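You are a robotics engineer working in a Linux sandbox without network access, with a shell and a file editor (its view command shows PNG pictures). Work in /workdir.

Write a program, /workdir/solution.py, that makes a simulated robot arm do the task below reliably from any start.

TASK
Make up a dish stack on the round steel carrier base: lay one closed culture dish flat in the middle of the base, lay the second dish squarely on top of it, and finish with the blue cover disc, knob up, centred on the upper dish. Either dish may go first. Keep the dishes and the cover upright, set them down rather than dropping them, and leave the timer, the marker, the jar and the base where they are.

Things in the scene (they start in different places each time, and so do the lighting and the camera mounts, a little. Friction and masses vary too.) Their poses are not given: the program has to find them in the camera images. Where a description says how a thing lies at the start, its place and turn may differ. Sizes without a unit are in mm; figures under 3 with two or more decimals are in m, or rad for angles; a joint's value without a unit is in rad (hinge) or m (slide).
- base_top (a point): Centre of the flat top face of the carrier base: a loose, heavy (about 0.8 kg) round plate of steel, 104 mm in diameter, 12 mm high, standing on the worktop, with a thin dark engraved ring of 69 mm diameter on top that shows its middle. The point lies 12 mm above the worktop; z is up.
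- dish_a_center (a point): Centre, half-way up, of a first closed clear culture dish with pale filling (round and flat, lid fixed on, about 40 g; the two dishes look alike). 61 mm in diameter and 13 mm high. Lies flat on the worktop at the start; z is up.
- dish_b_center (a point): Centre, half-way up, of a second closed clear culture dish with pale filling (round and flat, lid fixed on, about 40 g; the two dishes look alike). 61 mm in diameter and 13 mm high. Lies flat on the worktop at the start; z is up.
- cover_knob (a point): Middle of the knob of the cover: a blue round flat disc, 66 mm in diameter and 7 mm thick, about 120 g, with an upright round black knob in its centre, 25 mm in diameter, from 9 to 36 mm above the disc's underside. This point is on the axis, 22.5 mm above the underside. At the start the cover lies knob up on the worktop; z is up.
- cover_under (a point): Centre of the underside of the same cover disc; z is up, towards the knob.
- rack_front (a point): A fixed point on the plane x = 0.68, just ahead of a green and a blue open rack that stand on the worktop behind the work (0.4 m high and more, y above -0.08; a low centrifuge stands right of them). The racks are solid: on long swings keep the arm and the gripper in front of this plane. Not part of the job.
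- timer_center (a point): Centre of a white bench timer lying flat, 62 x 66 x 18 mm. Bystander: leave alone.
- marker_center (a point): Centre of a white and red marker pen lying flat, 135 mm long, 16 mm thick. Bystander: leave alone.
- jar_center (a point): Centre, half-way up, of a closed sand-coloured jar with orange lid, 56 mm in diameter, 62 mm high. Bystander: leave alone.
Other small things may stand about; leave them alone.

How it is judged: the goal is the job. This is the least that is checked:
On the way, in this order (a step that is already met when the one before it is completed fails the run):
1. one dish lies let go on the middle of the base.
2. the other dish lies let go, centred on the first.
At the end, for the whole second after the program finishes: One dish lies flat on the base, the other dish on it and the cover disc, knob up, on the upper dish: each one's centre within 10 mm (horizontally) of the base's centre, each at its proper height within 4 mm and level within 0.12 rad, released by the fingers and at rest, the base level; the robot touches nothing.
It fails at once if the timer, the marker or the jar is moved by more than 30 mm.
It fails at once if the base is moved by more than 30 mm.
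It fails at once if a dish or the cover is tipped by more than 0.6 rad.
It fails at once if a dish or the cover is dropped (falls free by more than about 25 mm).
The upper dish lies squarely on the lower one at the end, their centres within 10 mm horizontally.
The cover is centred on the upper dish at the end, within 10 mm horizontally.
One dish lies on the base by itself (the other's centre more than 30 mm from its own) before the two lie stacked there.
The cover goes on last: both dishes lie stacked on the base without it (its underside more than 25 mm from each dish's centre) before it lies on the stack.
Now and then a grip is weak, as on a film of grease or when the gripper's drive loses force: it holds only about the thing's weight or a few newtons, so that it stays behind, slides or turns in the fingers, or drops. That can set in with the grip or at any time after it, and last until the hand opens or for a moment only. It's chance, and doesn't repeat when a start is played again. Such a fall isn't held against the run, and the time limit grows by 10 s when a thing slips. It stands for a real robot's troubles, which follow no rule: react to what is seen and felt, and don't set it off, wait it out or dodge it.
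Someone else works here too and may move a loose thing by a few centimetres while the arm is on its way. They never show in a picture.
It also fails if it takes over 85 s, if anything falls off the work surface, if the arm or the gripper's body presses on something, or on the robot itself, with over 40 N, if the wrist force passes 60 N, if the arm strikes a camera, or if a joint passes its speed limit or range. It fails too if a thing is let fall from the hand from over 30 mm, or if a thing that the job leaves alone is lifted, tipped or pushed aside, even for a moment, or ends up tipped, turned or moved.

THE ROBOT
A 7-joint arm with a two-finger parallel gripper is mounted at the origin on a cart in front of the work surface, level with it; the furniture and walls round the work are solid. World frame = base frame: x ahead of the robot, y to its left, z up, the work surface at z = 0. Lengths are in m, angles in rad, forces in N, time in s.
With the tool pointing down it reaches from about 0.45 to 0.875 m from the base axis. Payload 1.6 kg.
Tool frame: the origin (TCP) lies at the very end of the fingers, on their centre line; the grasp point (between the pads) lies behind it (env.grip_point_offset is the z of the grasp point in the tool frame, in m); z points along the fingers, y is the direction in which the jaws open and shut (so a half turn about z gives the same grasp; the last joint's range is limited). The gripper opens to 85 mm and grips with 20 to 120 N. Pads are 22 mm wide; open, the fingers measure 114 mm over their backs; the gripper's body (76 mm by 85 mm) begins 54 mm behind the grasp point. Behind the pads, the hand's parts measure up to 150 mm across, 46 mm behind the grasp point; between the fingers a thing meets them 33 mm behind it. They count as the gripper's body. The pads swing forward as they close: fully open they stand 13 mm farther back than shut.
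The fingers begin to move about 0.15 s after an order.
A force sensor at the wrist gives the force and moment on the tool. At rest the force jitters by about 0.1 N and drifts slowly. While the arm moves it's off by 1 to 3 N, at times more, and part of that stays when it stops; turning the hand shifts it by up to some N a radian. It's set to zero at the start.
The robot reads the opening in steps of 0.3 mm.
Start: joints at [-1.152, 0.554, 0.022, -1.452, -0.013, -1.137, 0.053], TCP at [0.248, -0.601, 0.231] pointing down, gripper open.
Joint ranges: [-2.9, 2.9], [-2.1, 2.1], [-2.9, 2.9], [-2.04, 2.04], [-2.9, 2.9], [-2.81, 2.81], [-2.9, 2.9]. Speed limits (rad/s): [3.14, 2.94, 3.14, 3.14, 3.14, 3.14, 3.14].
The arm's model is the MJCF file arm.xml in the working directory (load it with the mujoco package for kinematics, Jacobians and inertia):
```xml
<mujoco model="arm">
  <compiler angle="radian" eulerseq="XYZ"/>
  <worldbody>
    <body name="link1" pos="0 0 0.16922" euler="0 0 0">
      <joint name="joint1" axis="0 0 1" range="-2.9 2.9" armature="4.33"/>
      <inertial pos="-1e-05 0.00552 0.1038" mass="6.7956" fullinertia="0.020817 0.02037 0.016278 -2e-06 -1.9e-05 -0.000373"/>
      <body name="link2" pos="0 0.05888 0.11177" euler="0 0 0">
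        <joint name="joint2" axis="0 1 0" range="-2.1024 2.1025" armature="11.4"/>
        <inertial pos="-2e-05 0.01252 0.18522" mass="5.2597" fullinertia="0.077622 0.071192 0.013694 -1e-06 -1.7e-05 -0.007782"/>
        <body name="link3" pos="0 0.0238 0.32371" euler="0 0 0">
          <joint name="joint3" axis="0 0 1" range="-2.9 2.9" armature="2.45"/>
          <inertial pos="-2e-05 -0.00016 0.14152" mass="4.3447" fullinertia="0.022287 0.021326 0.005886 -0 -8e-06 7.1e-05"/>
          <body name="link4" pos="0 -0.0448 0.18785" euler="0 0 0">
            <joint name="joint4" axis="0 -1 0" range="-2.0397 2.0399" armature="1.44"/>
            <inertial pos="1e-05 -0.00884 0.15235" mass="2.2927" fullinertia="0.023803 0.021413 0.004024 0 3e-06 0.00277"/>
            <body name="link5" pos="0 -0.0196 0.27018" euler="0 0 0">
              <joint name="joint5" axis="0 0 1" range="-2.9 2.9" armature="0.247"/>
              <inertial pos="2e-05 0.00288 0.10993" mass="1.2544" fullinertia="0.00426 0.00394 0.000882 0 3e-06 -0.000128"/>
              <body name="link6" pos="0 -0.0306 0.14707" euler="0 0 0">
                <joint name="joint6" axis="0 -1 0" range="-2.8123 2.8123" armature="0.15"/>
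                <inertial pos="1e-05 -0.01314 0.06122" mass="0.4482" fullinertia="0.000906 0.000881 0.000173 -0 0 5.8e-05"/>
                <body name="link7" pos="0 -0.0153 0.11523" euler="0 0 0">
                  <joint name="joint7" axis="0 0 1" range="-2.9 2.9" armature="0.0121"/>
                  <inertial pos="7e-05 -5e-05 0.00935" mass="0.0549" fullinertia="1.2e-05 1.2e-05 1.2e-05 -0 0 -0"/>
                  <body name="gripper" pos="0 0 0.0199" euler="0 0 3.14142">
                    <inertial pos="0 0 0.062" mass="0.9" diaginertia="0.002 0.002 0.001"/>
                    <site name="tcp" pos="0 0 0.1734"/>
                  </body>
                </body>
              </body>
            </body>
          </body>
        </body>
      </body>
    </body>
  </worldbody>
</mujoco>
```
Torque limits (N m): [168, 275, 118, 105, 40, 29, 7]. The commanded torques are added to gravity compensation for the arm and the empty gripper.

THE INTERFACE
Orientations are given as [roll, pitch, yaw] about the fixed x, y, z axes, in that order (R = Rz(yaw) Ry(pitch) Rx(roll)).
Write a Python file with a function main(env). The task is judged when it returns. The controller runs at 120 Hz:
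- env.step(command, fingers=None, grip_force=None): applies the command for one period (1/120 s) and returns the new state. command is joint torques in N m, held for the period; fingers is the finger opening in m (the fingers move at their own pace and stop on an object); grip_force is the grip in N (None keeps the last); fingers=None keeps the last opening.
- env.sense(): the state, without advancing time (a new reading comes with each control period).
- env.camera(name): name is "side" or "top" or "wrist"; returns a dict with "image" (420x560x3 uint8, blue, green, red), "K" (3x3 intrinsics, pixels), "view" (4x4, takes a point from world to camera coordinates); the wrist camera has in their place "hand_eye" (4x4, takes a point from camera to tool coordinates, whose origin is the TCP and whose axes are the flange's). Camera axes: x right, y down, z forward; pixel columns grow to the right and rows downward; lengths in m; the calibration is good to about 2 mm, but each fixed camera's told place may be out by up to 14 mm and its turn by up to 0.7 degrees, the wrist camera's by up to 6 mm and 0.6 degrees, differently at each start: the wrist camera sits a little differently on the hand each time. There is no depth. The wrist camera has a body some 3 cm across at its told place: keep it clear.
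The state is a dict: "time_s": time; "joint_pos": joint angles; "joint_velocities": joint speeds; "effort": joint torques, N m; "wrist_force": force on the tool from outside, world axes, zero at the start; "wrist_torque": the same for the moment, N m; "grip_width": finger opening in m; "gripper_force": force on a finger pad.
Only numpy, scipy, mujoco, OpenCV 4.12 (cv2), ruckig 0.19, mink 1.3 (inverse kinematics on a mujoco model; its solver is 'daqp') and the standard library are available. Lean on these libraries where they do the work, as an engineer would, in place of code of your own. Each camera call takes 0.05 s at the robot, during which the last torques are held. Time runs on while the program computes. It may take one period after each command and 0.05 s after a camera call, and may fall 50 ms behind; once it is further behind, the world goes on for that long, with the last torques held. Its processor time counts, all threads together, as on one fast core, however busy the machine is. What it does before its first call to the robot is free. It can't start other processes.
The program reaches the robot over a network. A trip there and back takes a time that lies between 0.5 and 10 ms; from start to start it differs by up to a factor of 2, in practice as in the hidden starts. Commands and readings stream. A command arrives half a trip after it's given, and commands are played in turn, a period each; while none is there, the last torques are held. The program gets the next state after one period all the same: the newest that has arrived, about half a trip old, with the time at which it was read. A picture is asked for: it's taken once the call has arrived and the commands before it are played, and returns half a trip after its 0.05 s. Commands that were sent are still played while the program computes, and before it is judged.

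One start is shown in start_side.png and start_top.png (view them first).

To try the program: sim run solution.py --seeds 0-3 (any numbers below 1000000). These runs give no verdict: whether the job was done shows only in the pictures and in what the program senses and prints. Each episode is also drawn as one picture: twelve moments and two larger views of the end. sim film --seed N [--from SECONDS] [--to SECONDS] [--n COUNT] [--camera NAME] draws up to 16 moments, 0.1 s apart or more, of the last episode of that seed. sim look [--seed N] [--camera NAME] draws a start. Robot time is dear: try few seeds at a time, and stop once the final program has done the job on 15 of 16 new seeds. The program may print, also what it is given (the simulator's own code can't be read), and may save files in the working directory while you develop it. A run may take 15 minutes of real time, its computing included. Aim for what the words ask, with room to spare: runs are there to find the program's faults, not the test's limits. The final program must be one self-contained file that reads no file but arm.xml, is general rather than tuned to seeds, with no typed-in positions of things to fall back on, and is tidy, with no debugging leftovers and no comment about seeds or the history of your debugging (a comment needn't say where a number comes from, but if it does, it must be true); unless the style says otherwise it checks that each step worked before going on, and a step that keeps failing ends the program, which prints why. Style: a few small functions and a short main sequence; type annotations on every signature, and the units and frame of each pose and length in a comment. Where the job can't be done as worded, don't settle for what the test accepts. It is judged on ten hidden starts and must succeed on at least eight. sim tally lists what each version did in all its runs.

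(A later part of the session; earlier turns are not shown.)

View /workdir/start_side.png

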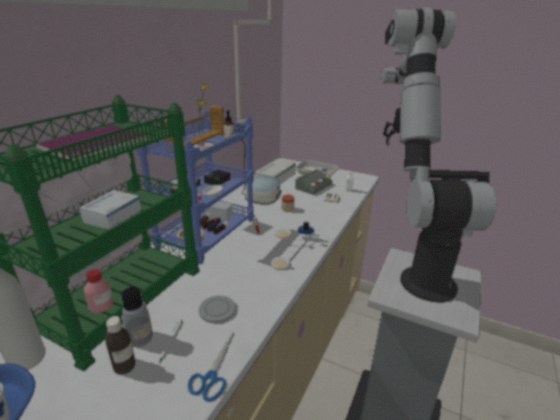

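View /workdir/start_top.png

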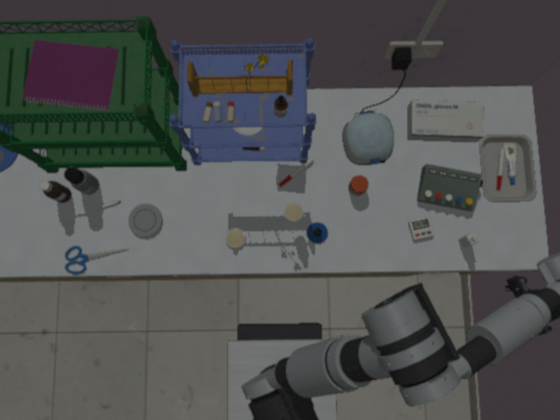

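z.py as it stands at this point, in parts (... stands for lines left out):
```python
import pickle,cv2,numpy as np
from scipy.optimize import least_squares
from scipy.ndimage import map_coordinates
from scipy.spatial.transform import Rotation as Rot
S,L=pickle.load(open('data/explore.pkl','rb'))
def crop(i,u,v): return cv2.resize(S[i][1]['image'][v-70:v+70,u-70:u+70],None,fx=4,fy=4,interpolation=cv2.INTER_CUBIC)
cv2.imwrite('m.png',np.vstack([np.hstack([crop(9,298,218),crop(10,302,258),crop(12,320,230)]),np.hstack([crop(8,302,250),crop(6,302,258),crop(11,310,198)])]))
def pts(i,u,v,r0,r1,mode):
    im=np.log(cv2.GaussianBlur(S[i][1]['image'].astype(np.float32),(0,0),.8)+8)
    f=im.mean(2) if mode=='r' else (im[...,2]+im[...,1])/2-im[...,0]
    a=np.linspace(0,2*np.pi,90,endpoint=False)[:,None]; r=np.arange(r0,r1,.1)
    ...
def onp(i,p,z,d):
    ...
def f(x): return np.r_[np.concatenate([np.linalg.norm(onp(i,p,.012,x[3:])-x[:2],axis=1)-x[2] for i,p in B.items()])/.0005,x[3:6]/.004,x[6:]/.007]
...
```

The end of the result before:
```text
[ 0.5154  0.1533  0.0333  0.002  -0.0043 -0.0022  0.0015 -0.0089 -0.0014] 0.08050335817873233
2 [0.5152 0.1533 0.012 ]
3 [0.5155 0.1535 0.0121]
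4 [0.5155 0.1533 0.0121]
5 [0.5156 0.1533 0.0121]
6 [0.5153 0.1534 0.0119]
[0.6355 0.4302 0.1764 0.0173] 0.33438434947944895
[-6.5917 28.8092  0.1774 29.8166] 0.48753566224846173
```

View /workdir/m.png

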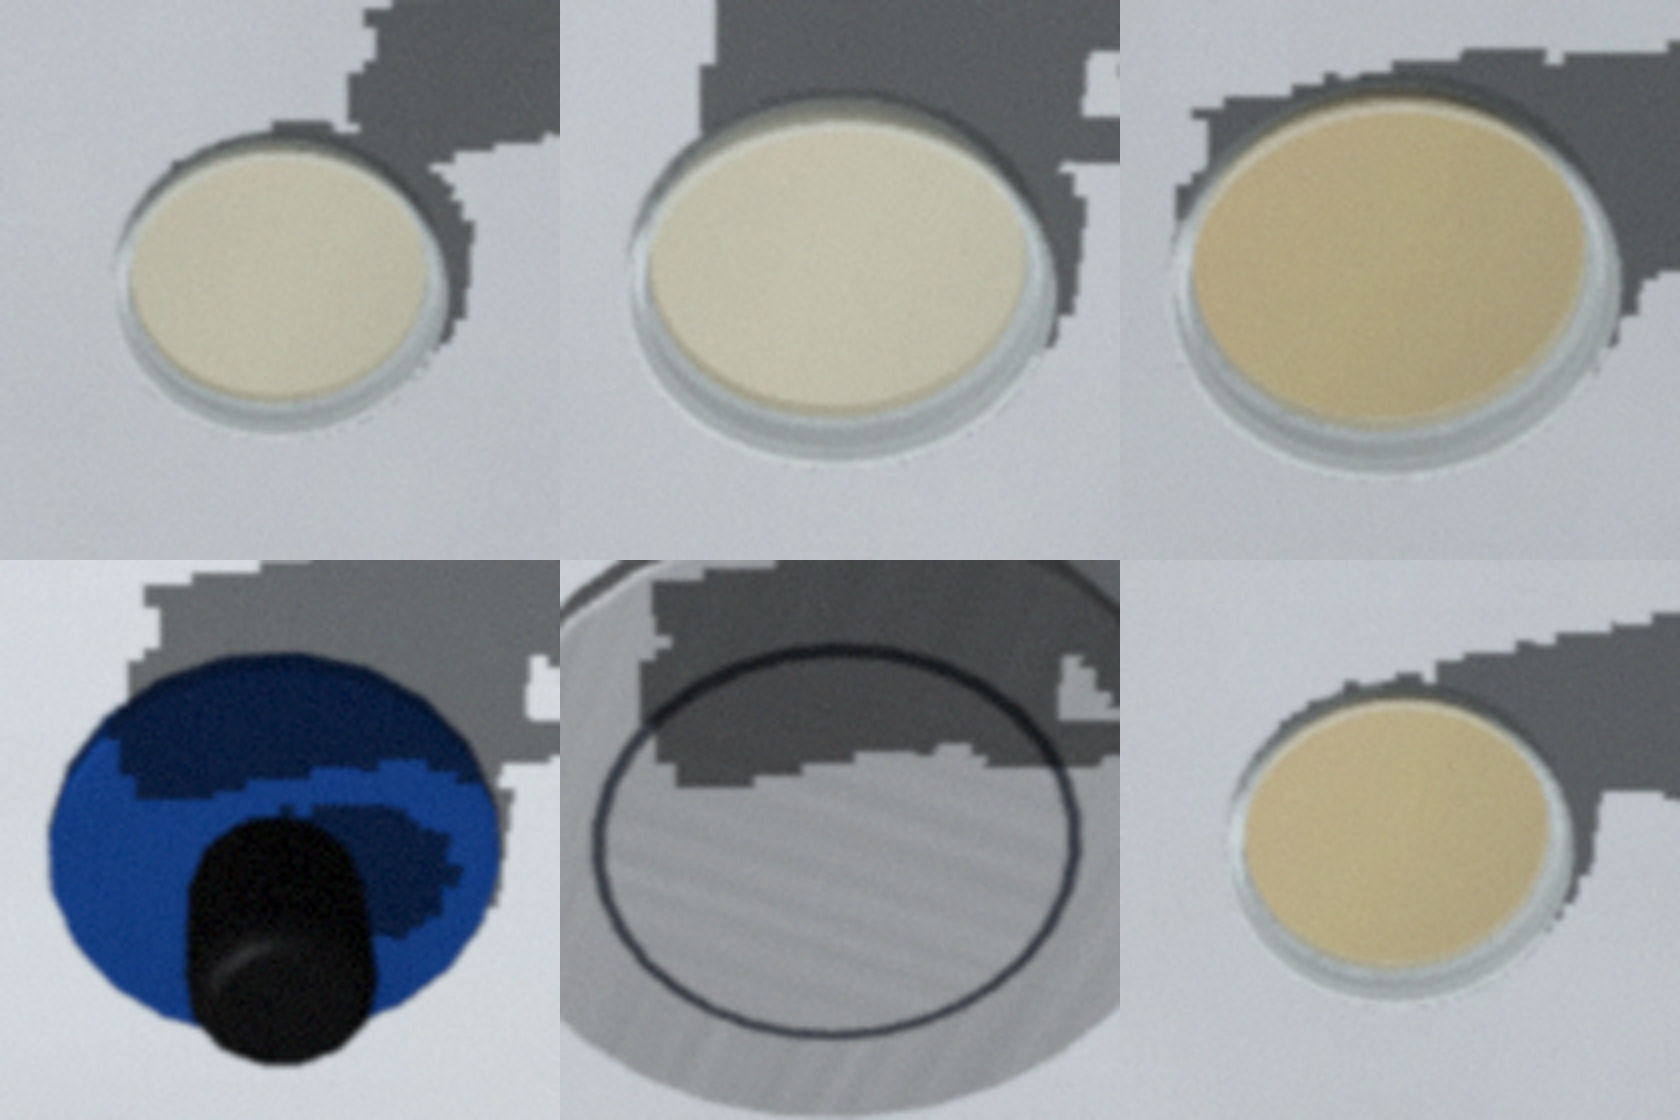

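```bash
cd /workdir; cat > solution.py <<'E'
"""Stack two culture dishes and the cover on the carrier base, guided by the wrist camera.

Lengths are in m, angles in rad, forces in N and times in s, in the world frame unless noted.
A Pose is [x, y, z, yaw, lean] of the TCP: the hand points down, its camera side faces `yaw`,
and it leans `lean` about the jaw axis towards that side. Leaning reaches things close to the
robot; a held thing stays level as long as the lean is kept.
A thing's position is the centre of its underside.
"""
from __future__ import annotations

import itertools
from dataclasses import dataclass
from typing import Any, Callable

import cv2
import mink
import mujoco
import numpy as np
import ruckig
from scipy import ndimage
from scipy.interpolate import CubicSpline
from scipy.optimize import least_squares
from scipy.spatial.transform import Rotation

Array = np.ndarray
Pose = np.ndarray

DT = 1 / 120                      # s, control period
KP, KD, KI = 300.0, 28.0, 1200.0  # joint acceleration per error: 1/s^2, 1/s, 1/s^3
DRY_FRICTION = np.array([3.2, 3.6, 1.8, 1.3, 0.6, 0.32, 0.09])    # N m, fed forward
VISCOUS_FRICTION = np.array([2.2, 2.1, 1.0, 0.6, 0.1, 0.18, 0.12])  # N m s/rad, fed forward
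TRAVEL_SPEED, APPROACH_SPEED, TOUCH_SPEED = 0.4, 0.05, 0.025        # m/s
ACCELERATION = 1.3                # m/s^2
TURN_LEVER = 0.22                 # m of travel that count as much as 1 rad of yaw
GRIP_FORCE, TOUCH_FORCE = 40.0, 4.0  # N
FULL_OPENING, PAD_HALF_WIDTH = 0.085, 0.011  # m

RACK_X = 0.68                     # m, the robot stays in front of this plane
SHOULDER = np.array([0.0, 0.0, 0.281])  # m, joint 2
FOLDED_REACH = 0.505              # m, least shoulder-to-wrist distance the elbow allows
MAX_TWIST = 2.65                  # rad, of the yaw from the arm's heading
# Spheres round the hand: centre (m, tool frame), radius (m), weight of keeping clutter away.
HAND = np.array([[0.0, 0.042, -0.01, 0.013, 3.0], [0.0, -0.042, -0.01, 0.013, 3.0],  # fingers
                 [0.0, 0.058, -0.065, 0.02, 1.0], [0.0, -0.058, -0.065, 0.02, 1.0],  # knuckles
                 [0.0, 0.0, -0.1, 0.045, 1.0],                                       # body
                 [0.072, -0.008, -0.141, 0.024, 0.3],                                # camera
                 [0.0, 0.0, -0.309, 0.065, 0.0]])                                    # wrist
CARRY_Z = 0.075                   # m, a carried thing's underside: above the jar
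SURVEY_POSES = [np.array([0.545, y, 0.33, 0.0, 0.08]) for y in (-0.27, 0.03, 0.33)]

MAP_ORIGIN = np.array([0.32, -0.66])  # m, x and y of the worktop map's first cell
MAP_CELL, MAP_SIZE = 0.002, (220, 680)  # m; cells along x (columns) and y (rows)
SEATED = 0.0045                   # m, off-centre distance accepted in the stack
MAX_TRIES = 4                     # for any one step


@dataclass(frozen=True)
class Kind:
    """Shape of a round thing and how to grip it. Heights are above its underside, all in m."""
    name: str
    radius: float
    height: float
    mark_radius: float            # the circle by which it is found
    mark_z: float
    colour: tuple[float, float, float]  # weights of log B, G, R that bring the circle out
    width: float = 0.0            # between the pads when gripped
    opening: float = 0.0          # of the fingers round it
    tip_z: float = 0.0            # of the pads' lowest corner when gripped
    setback: float = 0.0          # of the fingertips behind the TCP when gripped


BASE = Kind("base", 0.052, 0.012, 0.0334, 0.012, (1 / 3, 1 / 3, 1 / 3))
DISH = Kind("dish", 0.0305, 0.013, 0.0275, 0.004, (-1.0, 0.5, 0.5), 0.061, 0.077, 0.002, 0.0053)
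COVER = Kind("cover", 0.033, 0.036, 0.033, 0.004, (1.0, -0.5, -0.5), 0.025, 0.055, 0.012, 0.0)
LAYERS = (DISH, DISH, COVER)


class Mishap(Exception):
    """A step did not work; it may be tried again."""


class StackUpset(Mishap):
    """The layer below is no longer in its place."""


class GiveUp(Exception):
    """The job cannot be finished."""


@dataclass
class View:
    """A wrist picture. Rows from `last_row` down may show the hand or its load."""
    log_image: Array              # log of B, G, R
    intrinsics: Array             # px
    camera: Array                 # 4x4, camera to world
    last_row: float


@dataclass
class Scene:
    """What is known of the worktop; positions in m."""
    base: Array
    things: list[Array]           # where each of LAYERS lies now
    homes: list[Array]            # where each lay at first
    clutter: Array                # map of everything else, 1 where a cell is taken


# ---------------------------------------------------------------- the robot

class Robot:
    """Pose-level moves by differential IK and computed torque, the gripper and the camera."""

    def __init__(self, env: Any) -> None:
        self.env = env
        self.model = mujoco.MjModel.from_xml_path("arm.xml")
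        self.model.opt.gravity[:] = 0     # the robot compensates gravity itself
        self.model.opt.disableflags |= mujoco.mjtDisableBit.mjDSBL_CONSTRAINT
        self.data = mujoco.MjData(self.model)
        self.tool_task = mink.FrameTask("tcp", "site", 1.0, 0.3)
        self.elbow_task = mink.PostureTask(self.model, [0, 0, 0.02, 0, 0, 0, 0], gain=0.05)
        self.elbow_task.set_target(np.zeros(7))
        self.limits = [mink.ConfigurationLimit(self.model, min_distance_from_limits=0.02),
                       mink.VelocityLimit(self.model, {f"joint{i}": 2.4 for i in range(1, 8)})]
        self.state = env.sense()
        self.reference = mink.Configuration(self.model, self.state["joint_pos"])
        self.velocity, self.integral = np.zeros(7), np.zeros(7)
        tool = self.tool()
        self.pose: Pose = np.r_[tool[:3, 3], np.arctan2(tool[1, 0], tool[0, 0]), 0.0]
        self.opening = FULL_OPENING
        self.mount_error = np.eye(4)      # true camera frame to told camera frame

    def tool(self) -> Array:
        """Measured tool-to-world transform, 4x4."""
        self.data.qpos[:] = self.state["joint_pos"]
        mujoco.mj_kinematics(self.model, self.data)
        return transform(self.data.site_xmat[0].reshape(3, 3), self.data.site_xpos[0])

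    def step(self) -> None:
        """Track `self.pose` for one period."""
        target = transform(orientation(self.pose), self.pose[:3])
        self.tool_task.set_target(mink.SE3.from_matrix(target))
        velocity = mink.solve_ik(self.reference, [self.tool_task, self.elbow_task], DT, "daqp",
                                 damping=1e-4, limits=self.limits)
        error = self.reference.q - self.state["joint_pos"]
        self.integral += error * DT
        self.data.qpos[:], self.data.qvel[:] = self.state["joint_pos"], velocity
        self.data.qacc[:] = (np.clip((velocity - self.velocity) / DT, -10, 10) + KP * error
                             + KD * (self.velocity - self.state["joint_velocities"])
                             + KI * self.integral)
        mujoco.mj_inverse(self.model, self.data)
        friction = DRY_FRICTION * np.tanh(velocity / 0.01) + VISCOUS_FRICTION * velocity
        self.reference.integrate_inplace(velocity, DT)
        self.velocity = velocity
        self.state = self.env.step(self.data.qfrc_inverse + friction, self.opening, GRIP_FORCE)

    def hold(self, seconds: float) -> None:
        """Stay at the present pose."""
        for _ in range(round(seconds / DT)):
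            self.step()

    def move(self, poses: list[Pose], speed: float = TRAVEL_SPEED,
             stop: Callable[[], bool] = lambda: False) -> bool:
        """Follow a smooth path through `poses`; brake and return False once `stop()` holds."""
        path = CubicSpline(np.linspace(0, 1, len(poses) + 1), [self.pose, *poses])
        levers, samples = np.array([1, 1, 1, TURN_LEVER, 0.6]), np.linspace(0, 1, 40)
        length, bend = (np.linalg.norm(path(samples, n) * levers, axis=1).max() + 1e-4
                        for n in (1, 2))
        timing, progress = ruckig.Ruckig(1, DT), ruckig.OutputParameter(1)
        goal = ruckig.InputParameter(1)
        goal.current_position, goal.target_position = [0.0], [1.0]
        goal.max_velocity = [min(speed / length, np.sqrt(ACCELERATION / bend))]
        goal.max_acceleration, goal.max_jerk = [ACCELERATION / length], [10 / length]
        result, stopped = ruckig.Result.Working, False
        while result == ruckig.Result.Working:
            if not stopped and stop():
                stopped = True
                goal.control_interface = ruckig.ControlInterface.Velocity
                goal.max_jerk = [40 / length]
            result = timing.update(goal, progress)
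            progress.pass_to_input(goal)
            self.pose = path(np.clip(progress.new_position[0], 0, 1))
            self.step()
        return not stopped

    def lower(self, goal: Pose, speed: float) -> bool:
        """Move down to `goal`, stopping early at a touch; return whether there was one."""
        self.hold(0.1)
        resting = self.state["wrist_force"][2]
        return not self.move([goal], speed,
                             lambda: self.state["wrist_force"][2] - resting > TOUCH_FORCE)

    def set_fingers(self, opening: float) -> None:
        """Order an opening (m) and wait until the fingers have come to rest."""
        self.opening = opening
        self.hold(0.25)
        for _ in range(20):
            before = self.state["grip_width"]
            self.hold(0.08)
            if abs(self.state["grip_width"] - before) < 0.0005:
                break

    def holds(self, kind: Kind) -> bool:
        """Whether the fingers stand as far apart as a gripped `kind` keeps them."""
        return abs(self.state["grip_width"] - kind.width) < 0.004

    def look(self, hidden_from: Array | None = None) -> View:
        """Take a wrist picture at rest, hidden below the point `hidden_from` (m, tool frame)."""
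        self.hold(0.12)
        for _ in range(60):
            if np.abs(self.state["joint_velocities"]).max() < 0.01:
                break
            self.step()
        shot = self.env.camera("wrist")
        self.state = self.env.sense()
        mount = shot["hand_eye"] @ self.mount_error
        view = View(np.log(shot["image"].astype(np.float32) + 20), shot["K"],
                    self.tool() @ mount, shot["image"].shape[0])
        if hidden_from is not None:
            view.last_row = project(view, (self.tool() @ np.r_[hidden_from, 1])[:3])[1]
        return view


def transform(rotation: Array, origin: Array) -> Array:
    """4x4 transform from a rotation matrix and an origin."""
    return np.block([[rotation, np.reshape(origin, (3, 1))], [np.zeros((1, 3)), 1.0]])


def orientation(poses: Pose) -> Array:
    """Tool-to-world rotation matrix of one pose or of each in an array."""
    angles = np.stack([np.full_like(poses[..., 3], np.pi), poses[..., 4], poses[..., 3]], axis=-1)
    return Rotation.from_euler("xyz", angles).as_matrix()


# ---------------------------------------------------------------- seeing

def project(view: View, points: Array) -> Array:
    """Pixels (column, row) of world points."""
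    rays = (points - view.camera[:3, 3]) @ view.camera[:3, :3] @ view.intrinsics.T
    return rays[..., :2] / rays[..., 2:]


def to_map(view: View, image: Array) -> tuple[Array, Array]:
    """`image` cast onto the worktop map, and the mask of the cells that the view shows."""
    cells = np.array([[MAP_CELL, 0, MAP_ORIGIN[0]], [0, MAP_CELL, MAP_ORIGIN[1]],
                      [0, 0, 0], [0, 0, 1]])
    warp = view.intrinsics @ np.linalg.inv(view.camera)[:3] @ cells
    flags = cv2.INTER_LINEAR | cv2.WARP_INVERSE_MAP
    blur = 0.6 * MAP_CELL * view.intrinsics[0, 0] / view.camera[2, 3]
    cast = cv2.warpPerspective(cv2.GaussianBlur(image, (0, 0), blur), warp, MAP_SIZE,
                               flags=flags, borderMode=cv2.BORDER_REPLICATE)
    clear = np.zeros(image.shape[:2], np.uint8)
    clear[:int(view.last_row)] = 1
    return cast, cv2.warpPerspective(clear, warp, MAP_SIZE, flags=flags) > 0


def cell(points: Array) -> Array:
    """Map cell (column, row) under each world point."""
    return np.round((points[..., :2] - MAP_ORIGIN) / MAP_CELL).astype(int)


def circle_guesses(view: View, channel: Array, radii: list[float]) -> list[Array]:
    """Circles [x, y, radius] on the worktop plane that the edges in `channel` line up with."""
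    cast, seen = to_map(view, channel)
    slope = cv2.Sobel(cast, -1, 1, 0) + 1j * cv2.Sobel(cast, -1, 0, 1)
    edges = seen * slope ** 2 / (np.abs(slope) ** 2 + 0.04 ** 2)
    scores = []
    for radius in np.array(radii) / MAP_CELL:
        span = np.arange(-int(radius) - 3, int(radius) + 4)
        offset = span + 1j * span[:, None]
        band = np.exp(-0.5 * (np.abs(offset) - radius) ** 2)
        kernel = np.exp(2j * np.angle(offset)) * band / band.sum()
        scores.append(sum(cv2.filter2D(part(edges).astype(np.float32), -1, part(kernel))
                          for part in (np.real, np.imag)))
    best, size = np.max(scores, axis=0), np.argmax(scores, axis=0)
    peaks = np.argwhere((best > 0.22) & (best == cv2.dilate(best, np.ones((9, 9)))))
    peaks = sorted(map(tuple, peaks), key=lambda peak: -best[peak])[:8]
    return [np.r_[MAP_ORIGIN + MAP_CELL * np.array(p[::-1]), radii[size[p]]] for p in peaks]


def fit_circle(view: View, channel: Array, circle: Array, line: bool) -> tuple[Array, float]:
    """Fit a worktop-plane circle to a dark line, or else to the edge of a bright disc.

    Returns [x, y, radius] and the share of the circumference that supports it.
    """
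    angles = np.linspace(0, 2 * np.pi, 90, endpoint=False)
    spokes = np.c_[np.cos(angles), np.sin(angles), np.zeros_like(angles)]
    spacing, gap = 0.00025, 8     # m between samples; samples to either side of a feature
    for reach in (16, 8):
        radii = circle[2] + spacing * np.arange(-reach - gap, reach + gap + 1)
        points = np.r_[circle[:2], 0] + spokes[:, None] * radii[:, None]
        pixels = project(view, points)
        profile = ndimage.map_coordinates(channel[:int(view.last_row)], pixels.T[::-1],
                                          order=1, cval=np.nan).T
        profile = ndimage.gaussian_filter1d(profile, 2, axis=1, truncate=2)
        if line:
            inner, middle, outer = profile[:, :-2 * gap], profile[:, gap:-gap], profile[:, 2 * gap:]
            contrast = np.minimum(inner, outer) - middle
        else:
            contrast = 2 * (profile[:, gap - 3:-gap - 3] - profile[:, gap + 3:-gap + 3])
        contrast = np.nan_to_num(contrast)
        rim = points[np.arange(len(angles)), contrast.argmax(axis=1) + gap, :2]
        rim = rim[contrast.max(axis=1) > 0.025]
        if len(rim) < 20:
            return circle, 0.0
        fit = least_squares(lambda c: np.linalg.norm(rim - c[:2], axis=1) - c[2], circle,
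                            loss="cauchy", f_scale=0.0005, x_scale=0.001, max_nfev=15)
        circle = fit.x
    return circle, np.sum(np.abs(fit.fun) < 0.001) / len(angles)


def detect(view: View, kind: Kind, min_support: float = 0.5) -> list[Array]:
    """Positions of the things of `kind` in view, best first; z comes from their apparent size."""
    eye = view.camera[:3, 3]
    channel = cv2.GaussianBlur(view.log_image @ np.float32(kind.colour), (0, 0), 0.8)
    heights = [0.0] if kind is BASE else [0.0, seat_z(0), seat_z(1), seat_z(2)]
    radii = [kind.mark_radius * eye[2] / (eye[2] - kind.mark_z - z) for z in heights]
    found = []
    for guess in circle_guesses(view, channel, radii):
        circle, support = fit_circle(view, channel, guess, line=kind is BASE)
        centre = eye + (np.r_[circle[:2], 0] - eye) * kind.mark_radius / circle[2]
        position = centre - [0, 0, kind.mark_z]
        slack = 0.05 * eye[2]
        if (support >= min_support and -slack < position[2] < heights[-1] + slack
                and not is_orange(view, centre)):
            found.append((support, position))
    return [position for _, position in sorted(found, key=lambda item: -item[0])]


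def is_orange(view: View, point: Array) -> bool:
    """Whether the picture has the colour of the jar's lid at a world point."""
    _, green, red = cv2.getRectSubPix(view.log_image, (9, 9), project(view, point)).mean(axis=(0, 1))
    return red - green > 0.3


def at_height(view: View, kind: Kind, position: Array, z: float) -> Array:
    """Slide a detected position along its line of sight to the known height `z`."""
    eye = view.camera[:3, 3] - [0, 0, kind.mark_z]
    return eye + (position - eye) * (z - eye[2]) / (position[2] - eye[2])


def at_rest(view: View, kind: Kind, position: Array) -> Array:
    """Snap a detected position to the worktop or a stack level, if its height is close to one."""
    level = min([0.0, *map(seat_z, range(len(LAYERS)))], key=lambda z: abs(z - position[2]))
    close = position[2] < 0 or abs(level - position[2]) < 0.004
    return at_height(view, kind, position, level) if close else position


def clutter_map(views: list[View]) -> Array:
    """Cells that look coloured, black or finely detailed in every view that shows them."""
    clutter = np.ones(MAP_SIZE[::-1], np.uint8)
    for view in views:
        cast, seen = to_map(view, view.log_image)
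        cast -= np.median(cast[seen], axis=0)
        grey, patch = cast.mean(axis=2), np.ones((11, 11), np.uint8)
        detail = (cv2.morphologyEx(grey, cv2.MORPH_CLOSE, patch)
                  - cv2.morphologyEx(grey, cv2.MORPH_OPEN, patch))
        taken = (detail > 0.07) | (np.ptp(cast, axis=2) > 0.12) | (grey < -1.1)
        clutter[seen & (cv2.morphologyEx(np.uint8(taken), cv2.MORPH_CLOSE, patch) == 0)] = 0
    return cv2.morphologyEx(clutter, cv2.MORPH_OPEN, np.ones((2, 2), np.uint8))


# ---------------------------------------------------------------- planning

def seat_z(level: int) -> float:
    """Height of the underside of a layer in the finished stack."""
    return BASE.height + level * DISH.height


def apart(a: Array, b: Array) -> float:
    """Horizontal distance."""
    return float(np.linalg.norm(a[:2] - b[:2]))


def grip_pose(kind: Kind, position: Array, yaw: float, lean: float) -> Pose:
    """The pose in which the fingers grip a `kind` lying at `position`."""
    back = kind.setback + (kind.height - kind.tip_z) / 2   # from the TCP to the contact's middle
    rise = kind.tip_z + PAD_HALF_WIDTH * np.sin(lean) - kind.setback * np.cos(lean)
    shift = -back * np.sin(lean) * np.array([np.cos(yaw), np.sin(yaw)])
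    return np.r_[position + np.r_[shift, rise], yaw, lean]


def at_z(pose: Array, z: float) -> Array:
    """The same pose or position at height `z`."""
    return np.r_[pose[:2], z, pose[3:]]


def hand_spheres(poses: Pose) -> Array:
    """World centres of the HAND spheres for an array of poses."""
    return poses[:, None, :3] + np.einsum("nij,kj->nki", orientation(poses), HAND[:, :3])


def overreach(poses: Pose) -> tuple[Array, Array]:
    """How far each pose lies beyond the rack plane, and inside the arm's least reach."""
    spheres = hand_spheres(poses)
    return ((spheres[..., 0] + HAND[:, 3]).max(axis=1) - RACK_X,
            FOLDED_REACH - np.linalg.norm(spheres[:, -1] - SHOULDER, axis=1))


def keep_safe(poses: Pose) -> Pose:
    """Shift one pose or an array of them sideways into reach and clear of the racks."""
    safe = np.array(poses, ndmin=2)
    outward = safe[:, :2] / np.linalg.norm(safe[:, :2], axis=1, keepdims=True)
    safe[:, :2] += 1.2 * np.maximum(overreach(safe)[1], 0)[:, None] * outward
    safe[:, 0] -= np.maximum(overreach(safe)[0], 0)
    return safe.reshape(np.shape(poses))


def free_space(scene: Scene, level: int, with_base: bool) -> Callable[[Array], Array]:
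    """Distance from points to the nearest thing other than layer `level`."""
    taken = scene.clutter.copy()
    others = [(kind, position) for i, (kind, position) in enumerate(zip(LAYERS, scene.things))
              if i > level or (i < level and with_base)]
    for kind, position in others + [(BASE, scene.base)] * with_base:
        cv2.circle(taken, cell(position).tolist(), round(kind.radius / MAP_CELL), 1, -1)
    distance = cv2.distanceTransform(1 - taken, cv2.DIST_L2, 5) * MAP_CELL
    return lambda points: ndimage.map_coordinates(distance, cell(points).T[::-1], order=0,
                                                  mode="nearest").T


def best_grip(kind: Kind, position: Array, lean: float, yaw_before: float,
              room: Callable[[Array], Array]) -> tuple[float, Pose]:
    """Cost and pose of the grip at `position` that is best within reach and clear of things."""
    yaws = np.arctan2(position[1], position[0]) + np.linspace(-MAX_TWIST, MAX_TWIST, 37)
    poses = np.array([grip_pose(kind, position, yaw, lean) for yaw in yaws])
    crowding = np.exp((HAND[:, 3] - room(hand_spheres(poses))) / 0.01).clip(max=4) @ HAND[:, 4]
    strain = sum(2000 * np.maximum(excess, 0) + 40 * np.maximum(excess + 0.015, 0)
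                 for excess in overreach(poses))
    cost = crowding + strain + 0.15 * np.abs(yaws - yaw_before) + lean
    return cost.min(), poses[cost.argmin()]


def plan_pick(scene: Scene, level: int, yaw_now: float) -> Pose:
    """The grip on layer `level`, with a lean that also suits setting it down on the stack."""
    kind, plans = LAYERS[level], []
    rooms = free_space(scene, level, True), free_space(scene, level, False)
    for lean in (0.0, 0.1, 0.2, 0.3):
        cost, pose = best_grip(kind, scene.things[level], lean, yaw_now, rooms[0])
        cost += best_grip(kind, at_z(scene.base, seat_z(level)), lean, pose[3], rooms[1])[0]
        plans.append((cost, pose))
    return min(plans, key=lambda plan: plan[0])[1]


def route(start: Pose, goal: Pose, room: Callable[[Array], Array] | None = None) -> list[Pose]:
    """Safe poses from `start` to `goal`; given `room`, bowed so as not to pass over things."""
    share = np.linspace(0, 1, 10)[1:-1]
    bows = itertools.product(np.linspace(-0.1, 0.1, 9), (-0.03, 0, 0.03)) if room else [(0, 0)]
    routes = []
    for bow, wave in bows:
        poses = start + share[:, None] * (goal - start)
        poses[:, 0] += bow * np.sin(np.pi * share) + wave * np.sin(2 * np.pi * share)
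        poses = np.vstack([start, keep_safe(poses), goal])
        cost = np.linalg.norm(np.diff(poses[:, :3], axis=0), axis=1).sum()
        if room:
            line = ndimage.zoom(poses, (4, 1), order=1)
            cost *= 1 + 60 * np.maximum(0.045 - room(line), 0).mean()
        routes.append((cost, list(poses[1:])))
    return min(routes, key=lambda item: item[0])[1]


# ---------------------------------------------------------------- the job

FINGERTIPS = np.array([PAD_HALF_WIDTH + 0.002, 0.0, -0.013])  # m, tool frame: front edge when open


def survey(robot: Robot) -> list[View]:
    """Pictures of the whole reachable worktop, starting at the nearer end."""
    views = []
    for pose in SURVEY_POSES[::1 if robot.pose[1] < 0 else -1]:
        robot.move(route(robot.pose, pose))
        views.append(robot.look(FINGERTIPS))
    return views


def on_worktop(views: list[View], kind: Kind, count: int) -> list[Array]:
    """The `count` things of `kind` lying on the worktop; of two sightings the nearer counts."""
    sightings = [(apart(position, view.camera[:3, 3]), at_height(view, kind, position, 0.0))
                 for view in views for position in detect(view, kind, 0.6)]
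    found: list[Array] = []
    for _, position in sorted(sightings, key=lambda item: item[0]):
        if all(apart(position, other) > 1.8 * kind.radius for other in found):
            found.append(position)
    if len(found) < count:
        raise Mishap(f"saw {len(found)} of {count} of kind {kind.name}")
    return found[:count]


def calibrate(robot: Robot, base: Array) -> Array:
    """Correct the camera mount by seeing the base from three sides; return the base's position."""
    heading, cameras, sightings = np.arctan2(base[1], base[0]), [], []
    for z, twist in ((0.22, -1.2), (0.17, 0.0), (0.12, 1.2)):
        robot.move(route(robot.pose, keep_safe(np.r_[base[:2], z, heading + twist, 0.0])))
        view = robot.look()
        found = detect(view, BASE)
        if not found:
            raise Mishap("lost sight of the base")
        cameras.append(view.camera)
        sightings.append(np.linalg.solve(view.camera, np.r_[found[0] + [0, 0, BASE.mark_z], 1]))

    def correction(x: Array) -> Array:
        return transform(Rotation.from_rotvec(x[3:6]).as_matrix(), x[:3])

    def misfit(x: Array) -> Array:
        terms = [x[:3] / 0.004, x[3:6] / 0.007]
        for camera, seen in zip(cameras, sightings):
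            expected = np.linalg.solve(camera @ correction(x), np.r_[x[6:], BASE.mark_z, 1])
            terms += [(expected[:2] / expected[2] - seen[:2] / seen[2]) / 0.001,
                      [(expected[2] / seen[2] - 1) / 0.004]]
        return np.concatenate(terms)

    fit = least_squares(misfit, np.r_[np.zeros(6), base[:2]], x_scale=0.001)
    if fit.cost > 12:
        raise Mishap("the views of the base disagree")
    robot.mount_error = correction(fit.x)
    return np.r_[fit.x[6:], 0.0]


def explore(robot: Robot) -> Scene:
    """Find the base, the dishes, the cover and what stands round them."""
    robot.mount_error = np.eye(4)
    views = survey(robot)
    base = calibrate(robot, on_worktop(views, BASE, 1)[0])
    for view in views:
        view.camera = view.camera @ robot.mount_error
    things = on_worktop(views, DISH, 2) + on_worktop(views, COVER, 1)
    things[:2] = sorted(things[:2], key=lambda dish: apart(dish, base))
    clutter = clutter_map(views)
    for kind, position in zip((BASE, *LAYERS), (base, *things)):
        cv2.circle(clutter, cell(position).tolist(), round((kind.radius + 0.012) / MAP_CELL), 0, -1)
    return Scene(base, things, list(things), clutter)


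def spot(view: View, scene: Scene, level: int, within: float) -> Array | None:
    """Layer `level` as seen nearest to where it was last, ignoring the layers already stacked."""
    kind = LAYERS[level]
    found = [at_rest(view, kind, position) for position in detect(view, kind)]
    found = [position for position in found if apart(position, scene.things[level]) < within
             and (apart(position, scene.base) > 0.01 or position[2] > seat_z(level) - 0.006)]
    return min(found, key=lambda position: apart(position, scene.things[level]), default=None)


def search(robot: Robot, scene: Scene, level: int) -> Array:
    """Look for a lost layer from higher up, then over the whole worktop."""
    above = keep_safe(np.r_[scene.things[level][:2], 0.2, robot.pose[3], 0.0])
    robot.move(route(robot.pose, above))
    found = spot(robot.look(), scene, level, 0.25)
    for view in survey(robot) if found is None else []:
        found = spot(view, scene, level, np.inf) if found is None else found
    if found is None:
        raise Mishap(f"cannot find the {LAYERS[level].name}")
    return found


def approach(robot: Robot, scene: Scene, level: int) -> Pose:
    """Bring the open fingers just above layer `level`, following it if it has moved."""
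    kind = LAYERS[level]
    robot.opening = kind.opening
    for _ in range(MAX_TRIES):
        planned = scene.things[level]
        grip = plan_pick(scene, level, robot.pose[3])
        robot.move(route(robot.pose, keep_safe(at_z(grip, planned[2] + CARRY_Z + 0.01))))
        found = spot(robot.look(), scene, level, 0.08)
        scene.things[level] = search(robot, scene, level) if found is None else found
        if found is None or apart(found, planned) > 0.008:
            continue
        robot.move([at_z(grip_pose(kind, found, *grip[3:]), found[2] + kind.height + 0.012)])
        closer = spot(robot.look(), scene, level, 0.08)
        if closer is not None:
            scene.things[level] = closer
            if apart(closer, found) < 0.005:
                return grip_pose(kind, closer, *grip[3:])
        rise(robot)
    raise Mishap(f"the {kind.name} was never where it had been seen")


def rise(robot: Robot) -> None:
    """Lift the hand straight up, clear of the things on the worktop and of the stack."""
    if robot.pose[2] < CARRY_Z + 0.015:
        robot.move([at_z(robot.pose, CARRY_Z + 0.015)])


def pick(robot: Robot, scene: Scene, level: int) -> None:
    """Grip layer `level` and lift it."""
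    kind = LAYERS[level]
    grip = approach(robot, scene, level)
    if robot.lower(grip, APPROACH_SPEED):
        raise Mishap(f"a finger touched something beside the {kind.name}")
    robot.set_fingers(kind.width - 0.012)
    if not robot.holds(kind):
        raise Mishap(f"the fingers closed to {robot.state['grip_width']:.4f} m on the {kind.name}")
    carry(robot, scene, level, [at_z(grip, grip[2] - scene.things[level][2] + CARRY_Z)])


def carry(robot: Robot, scene: Scene, level: int, poses: list[Pose]) -> None:
    """Move with layer `level` in the hand, stopping if it is lost."""
    kind = LAYERS[level]
    if not (robot.move(poses, stop=lambda: not robot.holds(kind)) and robot.holds(kind)):
        scene.things[level] = at_z(robot.pose[:3], 0.0)
        raise Mishap(f"the {kind.name} slipped from the fingers")


def set_down(robot: Robot, scene: Scene, level: int, position: Array) -> None:
    """Lower the held layer onto `position` until it is felt to rest there, and let go."""
    kind = LAYERS[level]
    goal = grip_pose(kind, position, *robot.pose[3:])
    carry(robot, scene, level, [at_z(goal, goal[2] + 0.024)])
    robot.lower(at_z(goal, goal[2] - 0.003), TOUCH_SPEED)
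    scene.things[level] = position
    robot.set_fingers(kind.opening)
    rise(robot)


def is_seated(view: View, scene: Scene, level: int) -> bool:
    """Update the positions of the base and of layer `level`; whether that tops the stack."""
    for position in detect(view, BASE, 0.5)[:1]:
        scene.base = at_height(view, BASE, position, 0.0)
    if level < 0:
        return True
    found = spot(view, scene, level, 0.08)
    if found is None:
        return False
    scene.things[level] = found
    centre = at_height(view, LAYERS[level], found, seat_z(level))
    return apart(centre, scene.base) < SEATED and abs(found[2] - seat_z(level)) < 0.0065


def place(robot: Robot, scene: Scene, level: int) -> None:
    """Carry the held layer to the stack, check what lies there, set it down and check it."""
    kind, lean, room = LAYERS[level], robot.pose[4], free_space(scene, level, False)
    yaw = best_grip(kind, at_z(scene.base, seat_z(level)), lean, robot.pose[3], room)[1][3]
    ahead = np.array([np.cos(yaw), np.sin(yaw), 0.0])
    short = at_z(scene.base, CARRY_Z) - 0.03 * ahead    # the camera sees the stack past the load
    carry(robot, scene, level, route(robot.pose, keep_safe(grip_pose(kind, short, yaw, lean)), room))
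    front = short + (kind.radius + 0.002) * ahead - grip_pose(kind, short, yaw, lean)[:3]
    if not is_seated(robot.look(front @ orientation(robot.pose)), scene, level - 1):
        home = scene.homes[level]
        yaw = best_grip(kind, home, lean, yaw, free_space(scene, level, True))[1][3]
        carry(robot, scene, level,
              route(robot.pose, grip_pose(kind, at_z(home, CARRY_Z), yaw, lean), room))
        set_down(robot, scene, level, home)
        raise StackUpset("the dish below is out of place")
    set_down(robot, scene, level, at_z(scene.base, seat_z(level)))
    if not is_seated(robot.look(), scene, level):
        raise Mishap(f"the {kind.name} is not squarely on the stack")


def find_things(robot: Robot) -> Scene:
    """Explore until everything has been found."""
    for _ in range(MAX_TRIES):
        try:
            return explore(robot)
        except Mishap as mishap:
            print(f"looking again: {mishap}")
    raise GiveUp("the things could not be found")


def build_stack(robot: Robot, scene: Scene) -> None:
    """Stack the layers in turn, redoing any that went wrong."""
    level, failures = 0, [0] * len(LAYERS)
    while level < len(LAYERS):
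        try:
            pick(robot, scene, level)
            place(robot, scene, level)
            level += 1
        except Mishap as mishap:
            print(f"layer {level + 1} at {robot.state['time_s']:.1f} s: {mishap}")
            robot.set_fingers(LAYERS[level].opening)
            rise(robot)
            failures[level] += 1
            if failures[level] == MAX_TRIES:
                raise GiveUp(f"layer {level + 1} failed {MAX_TRIES} times: {mishap}") from mishap
            if isinstance(mishap, StackUpset):
                level -= 1


def main(env: Any) -> None:
    """Find the things, build the stack and come to rest above it."""
    robot = Robot(env)
    try:
        build_stack(robot, find_things(robot))
        print("the stack is complete")
    except GiveUp as reason:
        print(f"giving up: {reason}")
    robot.hold(0.3)
E
cat > t1.py <<'E'
import pickle,numpy as np,time,cv2
from solution import *
np.set_printoptions(precision=4,suppress=True)
S,L=pickle.load(open('data/explore.pkl','rb'))
D=transform(Rotation.from_rotvec([.0015,-.0089,-.0014]).as_matrix(),[.002,-.0043,-.0022])
for n,c,T,w in S[1:]:
    v=View(np.log(c['image'].astype(np.float32)+20),c['K'],T@c['hand_eye']@D,420)
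    for k in (BASE,DISH,COVER):
        t=time.process_time(); r=detect(v,k)
        print(n,k.name,round(time.process_time()-t,3),[(p,at_height(v,k,p,0)[:2]) for p in r])
E
python t1.py
```

```text
start base 0.069 []
start dish 0.094 []
start cover 0.102 []
base base 0.059 [(array([ 0.5149,  0.1533, -0.001 ]), array([0.5152, 0.1533]))]
base dish 0.105 [(array([0.5278, 0.1547, 0.0466]), array([0.5127, 0.153 ]))]
base cover 0.144 [(array([ 0.5686,  0.0022, -0.0035]), array([0.5691, 0.0042])), (array([0.519 , 0.1537, 0.0197]), array([0.5126, 0.153 ]))]
base base 0.046 [(array([ 0.5154,  0.1532, -0.0009]), array([0.5155, 0.1535]))]
base dish 0.125 [(array([0.5178, 0.165 , 0.0467]), array([0.5151, 0.1512]))]
base cover 0.122 [(array([0.5162, 0.1569, 0.0198]), array([0.515 , 0.1511])), (array([ 0.5695,  0.0027, -0.0027]), array([0.5692, 0.0049]))]
base base 0.055 [(array([ 0.5154,  0.1535, -0.0009]), array([0.5155, 0.1532]))]
base dish 0.135 [(array([0.5195, 0.1431, 0.0465]), array([0.5147, 0.1554]))]
base cover 0.135 [(array([0.5167, 0.1503, 0.0195]), array([0.5147, 0.1554]))]
hi base 0.057 [(array([ 0.5151,  0.1532, -0.0007]), array([0.5156, 0.1533]))]
hi dish 0.113 [(array([0.5348, 0.155 , 0.0399]), array([0.5108, 0.1529]))]
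hi cover 0.127 [(array([0.5212, 0.1538, 0.0174]), array([0.5107, 0.1529])), (array([0.5702, 0.0052, 0.0014]), array([0.5697, 0.0042]))]
lo base 0.053 [(array([ 0.5149,  0.1533, -0.0007]), array([0.5154, 0.1534]))]
lo dish 0.086 [(array([0.5335, 0.1548, 0.0316]), array([0.5094, 0.1529]))]
lo cover 0.097 [(array([0.5201, 0.1537, 0.0142]), array([0.5093, 0.1529]))]
hi base 0.052 [(array([ 0.5162,  0.1535, -0.0002]), array([0.5164, 0.1534]))]
hi dish 0.09 [(array([0.5434, 0.1335, 0.0398]), array([0.5096, 0.1584])), (array([ 0.5075, -0.1376,  0.0042]), array([ 0.5039, -0.1404]))]
hi cover 0.14 [(array([0.5253, 0.1467, 0.0186]), array([0.5095, 0.1584]))]
lo base 0.061 [(array([0.5163, 0.153 , 0.0001]), array([0.5163, 0.153 ]))]
lo dish 0.122 [(array([ 0.5003, -0.1439, -0.0052]), array([ 0.5061, -0.1392])), (array([0.5395, 0.136 , 0.0283]), array([0.5085, 0.1603]))]
lo cover 0.142 [(array([ 0.57  ,  0.0039, -0.0003]), array([0.5702, 0.004 ])), (array([0.5191, 0.1521, 0.009 ]), array([0.5093, 0.1598]))]
hi base 0.057 []
hi dish 0.112 [(array([0.5219, 0.4331, 0.0009]), array([0.5214, 0.4331])), (array([ 0.4035,  0.6258, -0.0009]), array([0.4045, 0.6251]))]
hi cover 0.146 []
lo base 0.061 []
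lo dish 0.083 [(array([0.5222, 0.4329, 0.001 ]), array([0.5214, 0.4328]))]
lo cover 0.098 []
hi base 0.06 []
hi dish 0.117 [(array([ 0.5023, -0.1429, -0.0029]), array([ 0.5037, -0.1427]))]
hi cover 0.118 [(array([ 0.57  ,  0.0047, -0.0011]), array([0.5702, 0.0041]))]
lo base 0.063 []
lo dish 0.092 [(array([ 0.5033, -0.1432, -0.0013]), array([ 0.5041, -0.143 ]))]
lo cover 0.102 [(array([0.5718, 0.0025, 0.0002]), array([0.5717, 0.0027]))]
```

```bash
cd /workdir; python - <<'E'
s=open('solution.py').read()
a=s.index('def is_orange'); b=s.index('def at_height')
s=s[:a]+'''def has_colour(view: View, kind: Kind, centre: Array) -> bool:
    """Whether the disc round `centre` is tinted like a `kind`, and not like the jar's lid."""
    pixels = view.log_image[::8, ::8].reshape(-1, 3)
    worktop = np.median(pixels[pixels.sum(axis=1) >= np.percentile(pixels.sum(axis=1), 65)], axis=0)
    ring = project(view, centre + 0.75 * kind.mark_radius * SPOKES)
    ring = np.float32(ring[ring[:, 1] < view.last_row])[None]
    if ring.size == 0:
        return False
    tint = np.median(cv2.remap(view.log_image, ring, None, cv2.INTER_LINEAR)[0], axis=0) - worktop
    return tint @ kind.colour > kind.min_tint and tint[2] - tint[1] < 0.25


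'''+s[b:]
s=s.replace("and not is_orange(view, centre)","and has_colour(view, kind, centre)")
s=s.replace('''    angles = np.linspace(0, 2 * np.pi, 90, endpoint=False)
    spokes = np.c_[np.cos(angles), np.sin(angles), np.zeros_like(angles)]
''','').replace("spokes[:, None]","SPOKES[:, None]").replace("len(angles)","len(SPOKES)")
s=s.replace("SEATED = ","SPOKES = np.array([[np.cos(a), np.sin(a), 0.0] for a in np.radians(range(0, 360, 4))])\nSEATED = ")
s=s.replace("    width: float = 0.0 ","    min_tint: float               # least excess of that mix over the worktop's, inside the circle\n    width: float = 0.0 ")
s=s.replace("(1 / 3, 1 / 3, 1 / 3))","(1 / 3, 1 / 3, 1 / 3), -np.inf)").replace("(-1.0, 0.5, 0.5), 0.061","(-1.0, 0.5, 0.5), 0.03,\n            0.061").replace("(1.0, -0.5, -0.5), 0.025","(1.0, -0.5, -0.5), 0.15,\n             0.025")
s=s.replace('''    cast, seen = to_map(view, channel)
    slope = cv2.Sobel(cast, -1, 1, 0) + 1j * cv2.Sobel(cast, -1, 0, 1)
''','''    cast, seen = to_map(view, channel)
    left, top, columns, rows = cv2.boundingRect(np.uint8(seen))
    cast, seen = (grid[top:top + rows, left:left + columns] for grid in (cast, seen))
    slope = cv2.Sobel(cast, -1, 1, 0) + 1j * cv2.Sobel(cast, -1, 0, 1)
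''').replace("    return [np.r_[MAP_ORIGIN + MAP_CELL * np.array(p[::-1]), radii[size[p]]] for p in peaks]","""    return [np.r_[MAP_ORIGIN + MAP_CELL * np.array([left + column, top + row]),
                  radii[size[row, column]]] for row, column in peaks]""")
s=s.replace('''        circle, support = fit_circle(view, channel, guess, line=kind is BASE)
''','''        if not has_colour(view, kind, guess):
            continue
        circle, support = fit_circle(view, channel, guess, line=kind is BASE)
''').replace('''        if (support >= min_support and -slack < position[2] < heights[-1] + slack
                and has_colour(view, kind, centre)):''','''        if support >= min_support and -slack < position[2] < heights[-1] + slack:''')
s=s.replace('kind: Kind, centre: Array) -> bool:\n    """Whether the disc round `centre` is tinted','kind: Kind, circle: Array) -> bool:\n    """Whether a worktop-plane circle is tinted').replace("centre + 0.75 * kind.mark_radius * SPOKES","np.r_[circle[:2], 0] + 0.75 * circle[2] * SPOKES")
s=s.replace("import itertools","import itertools").replace("def main(env","def main(env")
s=s.replace("    robot = Robot(env)\n","    cv2.setNumThreads(1)\n    robot = Robot(env)\n")
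open('solution.py','w').write(s)
E
python t1.py | grep -v '\[\]'
cat > kin.py <<'E'
import numpy as np, mujoco, time
from solution import *
class Env:
    def __init__(s): s.q=np.array([-1.152, 0.554, 0.022, -1.452, -0.013, -1.137, 0.053]); s.t=0; s.r=None; s.log=[]
    def sense(s): return dict(joint_pos=s.q,joint_velocities=np.zeros(7),time_s=s.t)
    def step(s,*a):
        s.q=s.r.reference.q.copy(); s.t+=DT; s.r.state=s.sense(); T=s.r.tool()
        s.log.append(np.r_[np.linalg.norm(T[:3,3]-s.r.pose[:3]),Rotation.from_matrix(T[:3,:3].T@orientation(s.r.pose)).magnitude(),abs(s.r.velocity).max(),overreach(s.r.pose[None])[0],abs(s.q[2]),abs(s.q[4]),abs(s.q[6]),-s.q[5]])
        return s.sense()
rng=np.random.default_rng(0); np.set_printoptions(precision=3,suppress=True,linewidth=200)
for n in range(40):
    P=[]
    while len(P)<4:
        p=np.array([rng.uniform(.41,.65 if P else .63),rng.uniform(-.35,.45),0])
        if .445<np.linalg.norm(p)<.74 and all(apart(p,q)>.11 for q in P): P.append(p)
    e=Env(); r=Robot(e); e.r=r; sc=Scene(P[0],P[1:],P[1:],np.zeros(MAP_SIZE[::-1],np.uint8))
    for p in SURVEY_POSES: r.move(route(r.pose,p))
    h=np.arctan2(P[0][1],P[0][0])
    for z,tw in ((0.22, -1.2), (0.17, 0.0), (0.12, 1.2)): r.move(route(r.pose,keep_safe(np.r_[P[0][:2],z,h+tw,0])))
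    ls=[]
    for l,k in enumerate(LAYERS):
        t0=time.process_time(); g=plan_pick(sc,l,r.pose[3]); t1=time.process_time()-t0
        r.move(route(r.pose,keep_safe(at_z(g,.085)))); r.move([g]); r.move([at_z(g,.075)])
        room=free_space(sc,l,False); G=best_grip(k,at_z(sc.base,seat_z(l)),g[4],g[3],room)[1]
        short=at_z(sc.base,CARRY_Z)-.03*np.array([np.cos(G[3]),np.sin(G[3]),0])
        r.move(route(r.pose,keep_safe(grip_pose(k,short,*G[3:])),room)); r.move([G]); rise(r); sc.things[l]=sc.base; ls+=[g[4]]
    L=np.array(e.log); print(n,round(e.t,1),L.max(0)[:-1],L[:,-1].min().round(2),np.array(ls),round(t1,3))
E
python kin.py
```

```text
base base 0.047 [(array([ 0.5149,  0.1533, -0.001 ]), array([0.5152, 0.1533]))]
base cover 0.04 [(array([ 0.5686,  0.0022, -0.0035]), array([0.5691, 0.0042]))]
base base 0.034 [(array([ 0.5154,  0.1532, -0.0009]), array([0.5155, 0.1535]))]
base cover 0.058 [(array([ 0.5695,  0.0027, -0.0027]), array([0.5692, 0.0049]))]
base base 0.039 [(array([ 0.5154,  0.1535, -0.0009]), array([0.5155, 0.1532]))]
hi base 0.044 [(array([ 0.5151,  0.1532, -0.0007]), array([0.5156, 0.1533]))]
hi cover 0.037 [(array([0.5702, 0.0052, 0.0014]), array([0.5697, 0.0042]))]
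lo base 0.04 [(array([ 0.5149,  0.1533, -0.0007]), array([0.5154, 0.1534]))]
hi base 0.041 [(array([ 0.5162,  0.1535, -0.0002]), array([0.5164, 0.1534]))]
hi dish 0.039 [(array([ 0.5075, -0.1376,  0.0042]), array([ 0.5039, -0.1404]))]
lo base 0.042 [(array([0.5163, 0.153 , 0.0001]), array([0.5163, 0.153 ]))]
lo dish 0.038 [(array([ 0.5003, -0.1439, -0.0052]), array([ 0.5061, -0.1392]))]
lo cover 0.031 [(array([ 0.57  ,  0.0039, -0.0003]), array([0.5702, 0.004 ]))]
hi dish 0.063 [(array([0.5219, 0.4331, 0.0009]), array([0.5214, 0.4331]))]
lo dish 0.027 [(array([0.5222, 0.4329, 0.001 ]), array([0.5214, 0.4328]))]
hi dish 0.054 [(array([ 0.5023, -0.1429, -0.0029]), array([ 0.5037, -0.1427]))]
hi cover 0.033 [(array([ 0.57  ,  0.0047, -0.0011]), array([0.5702, 0.0041]))]
lo dish 0.03 [(array([ 0.5033, -0.1432, -0.0013]), array([ 0.5041, -0.143 ]))]
lo cover 0.032 [(array([0.5718, 0.0025, 0.0002]), array([0.5717, 0.0027]))]
0 24.1 [0.    0.    1.766 0.001 0.037 0.052 1.568] 0.51 [0. 0. 0.] 0.009
1 26.1 [ 0.     0.     1.767 -0.005  0.037  0.135  2.61 ] 0.55 [0.  0.  0.1] 0.009
2 21.8 [ 0.     0.     1.77  -0.021  0.035  0.274  1.254] 0.59 [0.2 0.2 0.2] 0.009
3 25.2 [0.    0.    1.888 0.    0.054 0.163 2.618] 0.49 [0.  0.1 0.1] 0.009
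4 27.4 [ 0.     0.     1.767 -0.015  0.038  0.176  2.162] 0.51 [0.  0.1 0. ] 0.01
5 24.1 [ 0.     0.     1.766 -0.028  0.044  0.102  2.306] 0.52 [0.  0.  0.3] 0.009
6 22.5 [ 0.     0.     1.768 -0.005  0.036  0.195  1.844] 0.48 [0.1 0.1 0. ] 0.009
7 21.4 [0.    0.    1.768 0.    0.035 0.133 2.604] 0.54 [0.1 0.  0. ] 0.012
8 23.5 [ 0.     0.     1.766 -0.015  0.046  0.223  2.6  ] 0.53 [0.1 0.  0.2] 0.01
9 23.5 [ 0.     0.     1.766 -0.016  0.037  0.232  1.871] 0.61 [0.2 0.  0. ] 0.009
10 28.3 [0.    0.    1.78  0.003 0.058 0.321 2.466] 0.42 [0.1 0.2 0.1] 0.009
11 22.7 [0.    0.    1.773 0.    0.038 0.482 2.62 ] 0.46 [0.3 0.1 0.1] 0.009
12 22.2 [ 0.     0.     1.766 -0.001  0.037  0.049  2.608] 0.51 [0. 0. 0.] 0.009
13 24.3 [ 0.     0.     1.766 -0.011  0.046  0.312  2.538] 0.41 [0.2 0.2 0.1] 0.009
14 25.2 [ 0.     0.     1.767 -0.016  0.037  0.138  2.598] 0.52 [0.  0.1 0. ] 0.01
15 21.9 [0.    0.    1.772 0.    0.047 0.302 2.52 ] 0.54 [0.  0.1 0.2] 0.01
16 26.0 [0.    0.    1.766 0.001 0.037 0.127 1.242] 0.54 [0.  0.  0.1] 0.01
17 24.8 [0.    0.    1.768 0.003 0.052 0.405 2.553] 0.38 [0.1 0.3 0.2] 0.009
18 24.7 [ 0.     0.     1.769 -0.015  0.065  0.693  1.922] 0.29 [0.3 0.3 0.3] 0.009
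19 22.8 [0.    0.    1.777 0.001 0.038 0.142 2.635] 0.48 [0.  0.1 0. ] 0.012
20 22.7 [ 0.     0.     1.766 -0.017  0.037  0.352  1.244] 0.58 [0.  0.3 0. ] 0.01
21 23.6 [ 0.     0.     1.766 -0.013  0.045  0.088  2.162] 0.62 [0.  0.  0.1] 0.009
22 24.4 [0.    0.    2.153 0.    0.172 0.498 2.508] 0.33 [0.1 0.3 0.1] 0.01
23 22.8 [0.    0.    1.766 0.    0.037 0.15  1.575] 0.55 [0.1 0.  0. ] 0.011
24 24.3 [ 0.     0.     1.88  -0.014  0.051  0.184  2.341] 0.51 [0.1 0.1 0.1] 0.01
25 25.9 [ 0.     0.     1.766 -0.028  0.037  0.053  1.325] 0.49 [0. 0. 0.] 0.009
26 23.6 [0.    0.    1.824 0.003 0.056 0.444 2.517] 0.39 [0.1 0.2 0.3] 0.009
27 22.6 [ 0.     0.     1.769 -0.015  0.035  0.561  1.258] 0.57 [0.3 0.3 0.3] 0.009
28 26.4 [ 0.     0.     1.766 -0.012  0.044  0.148  2.723] 0.49 [0.  0.1 0. ] 0.008
29 25.6 [ 0.     0.     1.769 -0.016  0.053  0.29   2.519] 0.48 [0.1 0.2 0.1] 0.011
30 21.3 [ 0.     0.     1.766 -0.016  0.049  0.191  2.163] 0.59 [0.  0.2 0.2] 0.009
31 22.0 [ 0.     0.     1.766 -0.016  0.037  0.232  1.87 ] 0.61 [0.  0.2 0. ] 0.01
32 26.8 [0.    0.    1.776 0.001 0.045 0.462 2.628] 0.62 [0.1 0.3 0.1] 0.01
33 24.6 [ 0.     0.     1.808 -0.008  0.055  0.437  2.396] 0.45 [0.1 0.1 0.3] 0.009
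34 23.3 [ 0.     0.     1.768 -0.012  0.052  0.316  2.34 ] 0.54 [0.1 0.2 0.2] 0.01
35 22.7 [0.    0.    1.767 0.    0.037 0.17  2.522] 0.53 [0.1 0.  0.1] 0.009
36 24.2 [ 0.     0.     1.766 -0.009  0.037  0.13   1.423] 0.57 [0.1 0.  0. ] 0.009
37 21.9 [ 0.     0.     2.011 -0.012  0.051  0.31   2.41 ] 0.5 [0.  0.2 0.2] 0.009
38 22.2 [0.    0.    1.767 0.    0.05  0.537 2.541] 0.28 [0.3 0.1 0.1] 0.009
39 21.0 [ 0.     0.     1.968 -0.019  0.044  0.098  1.472] 0.54 [0.  0.2 0. ] 0.009
```

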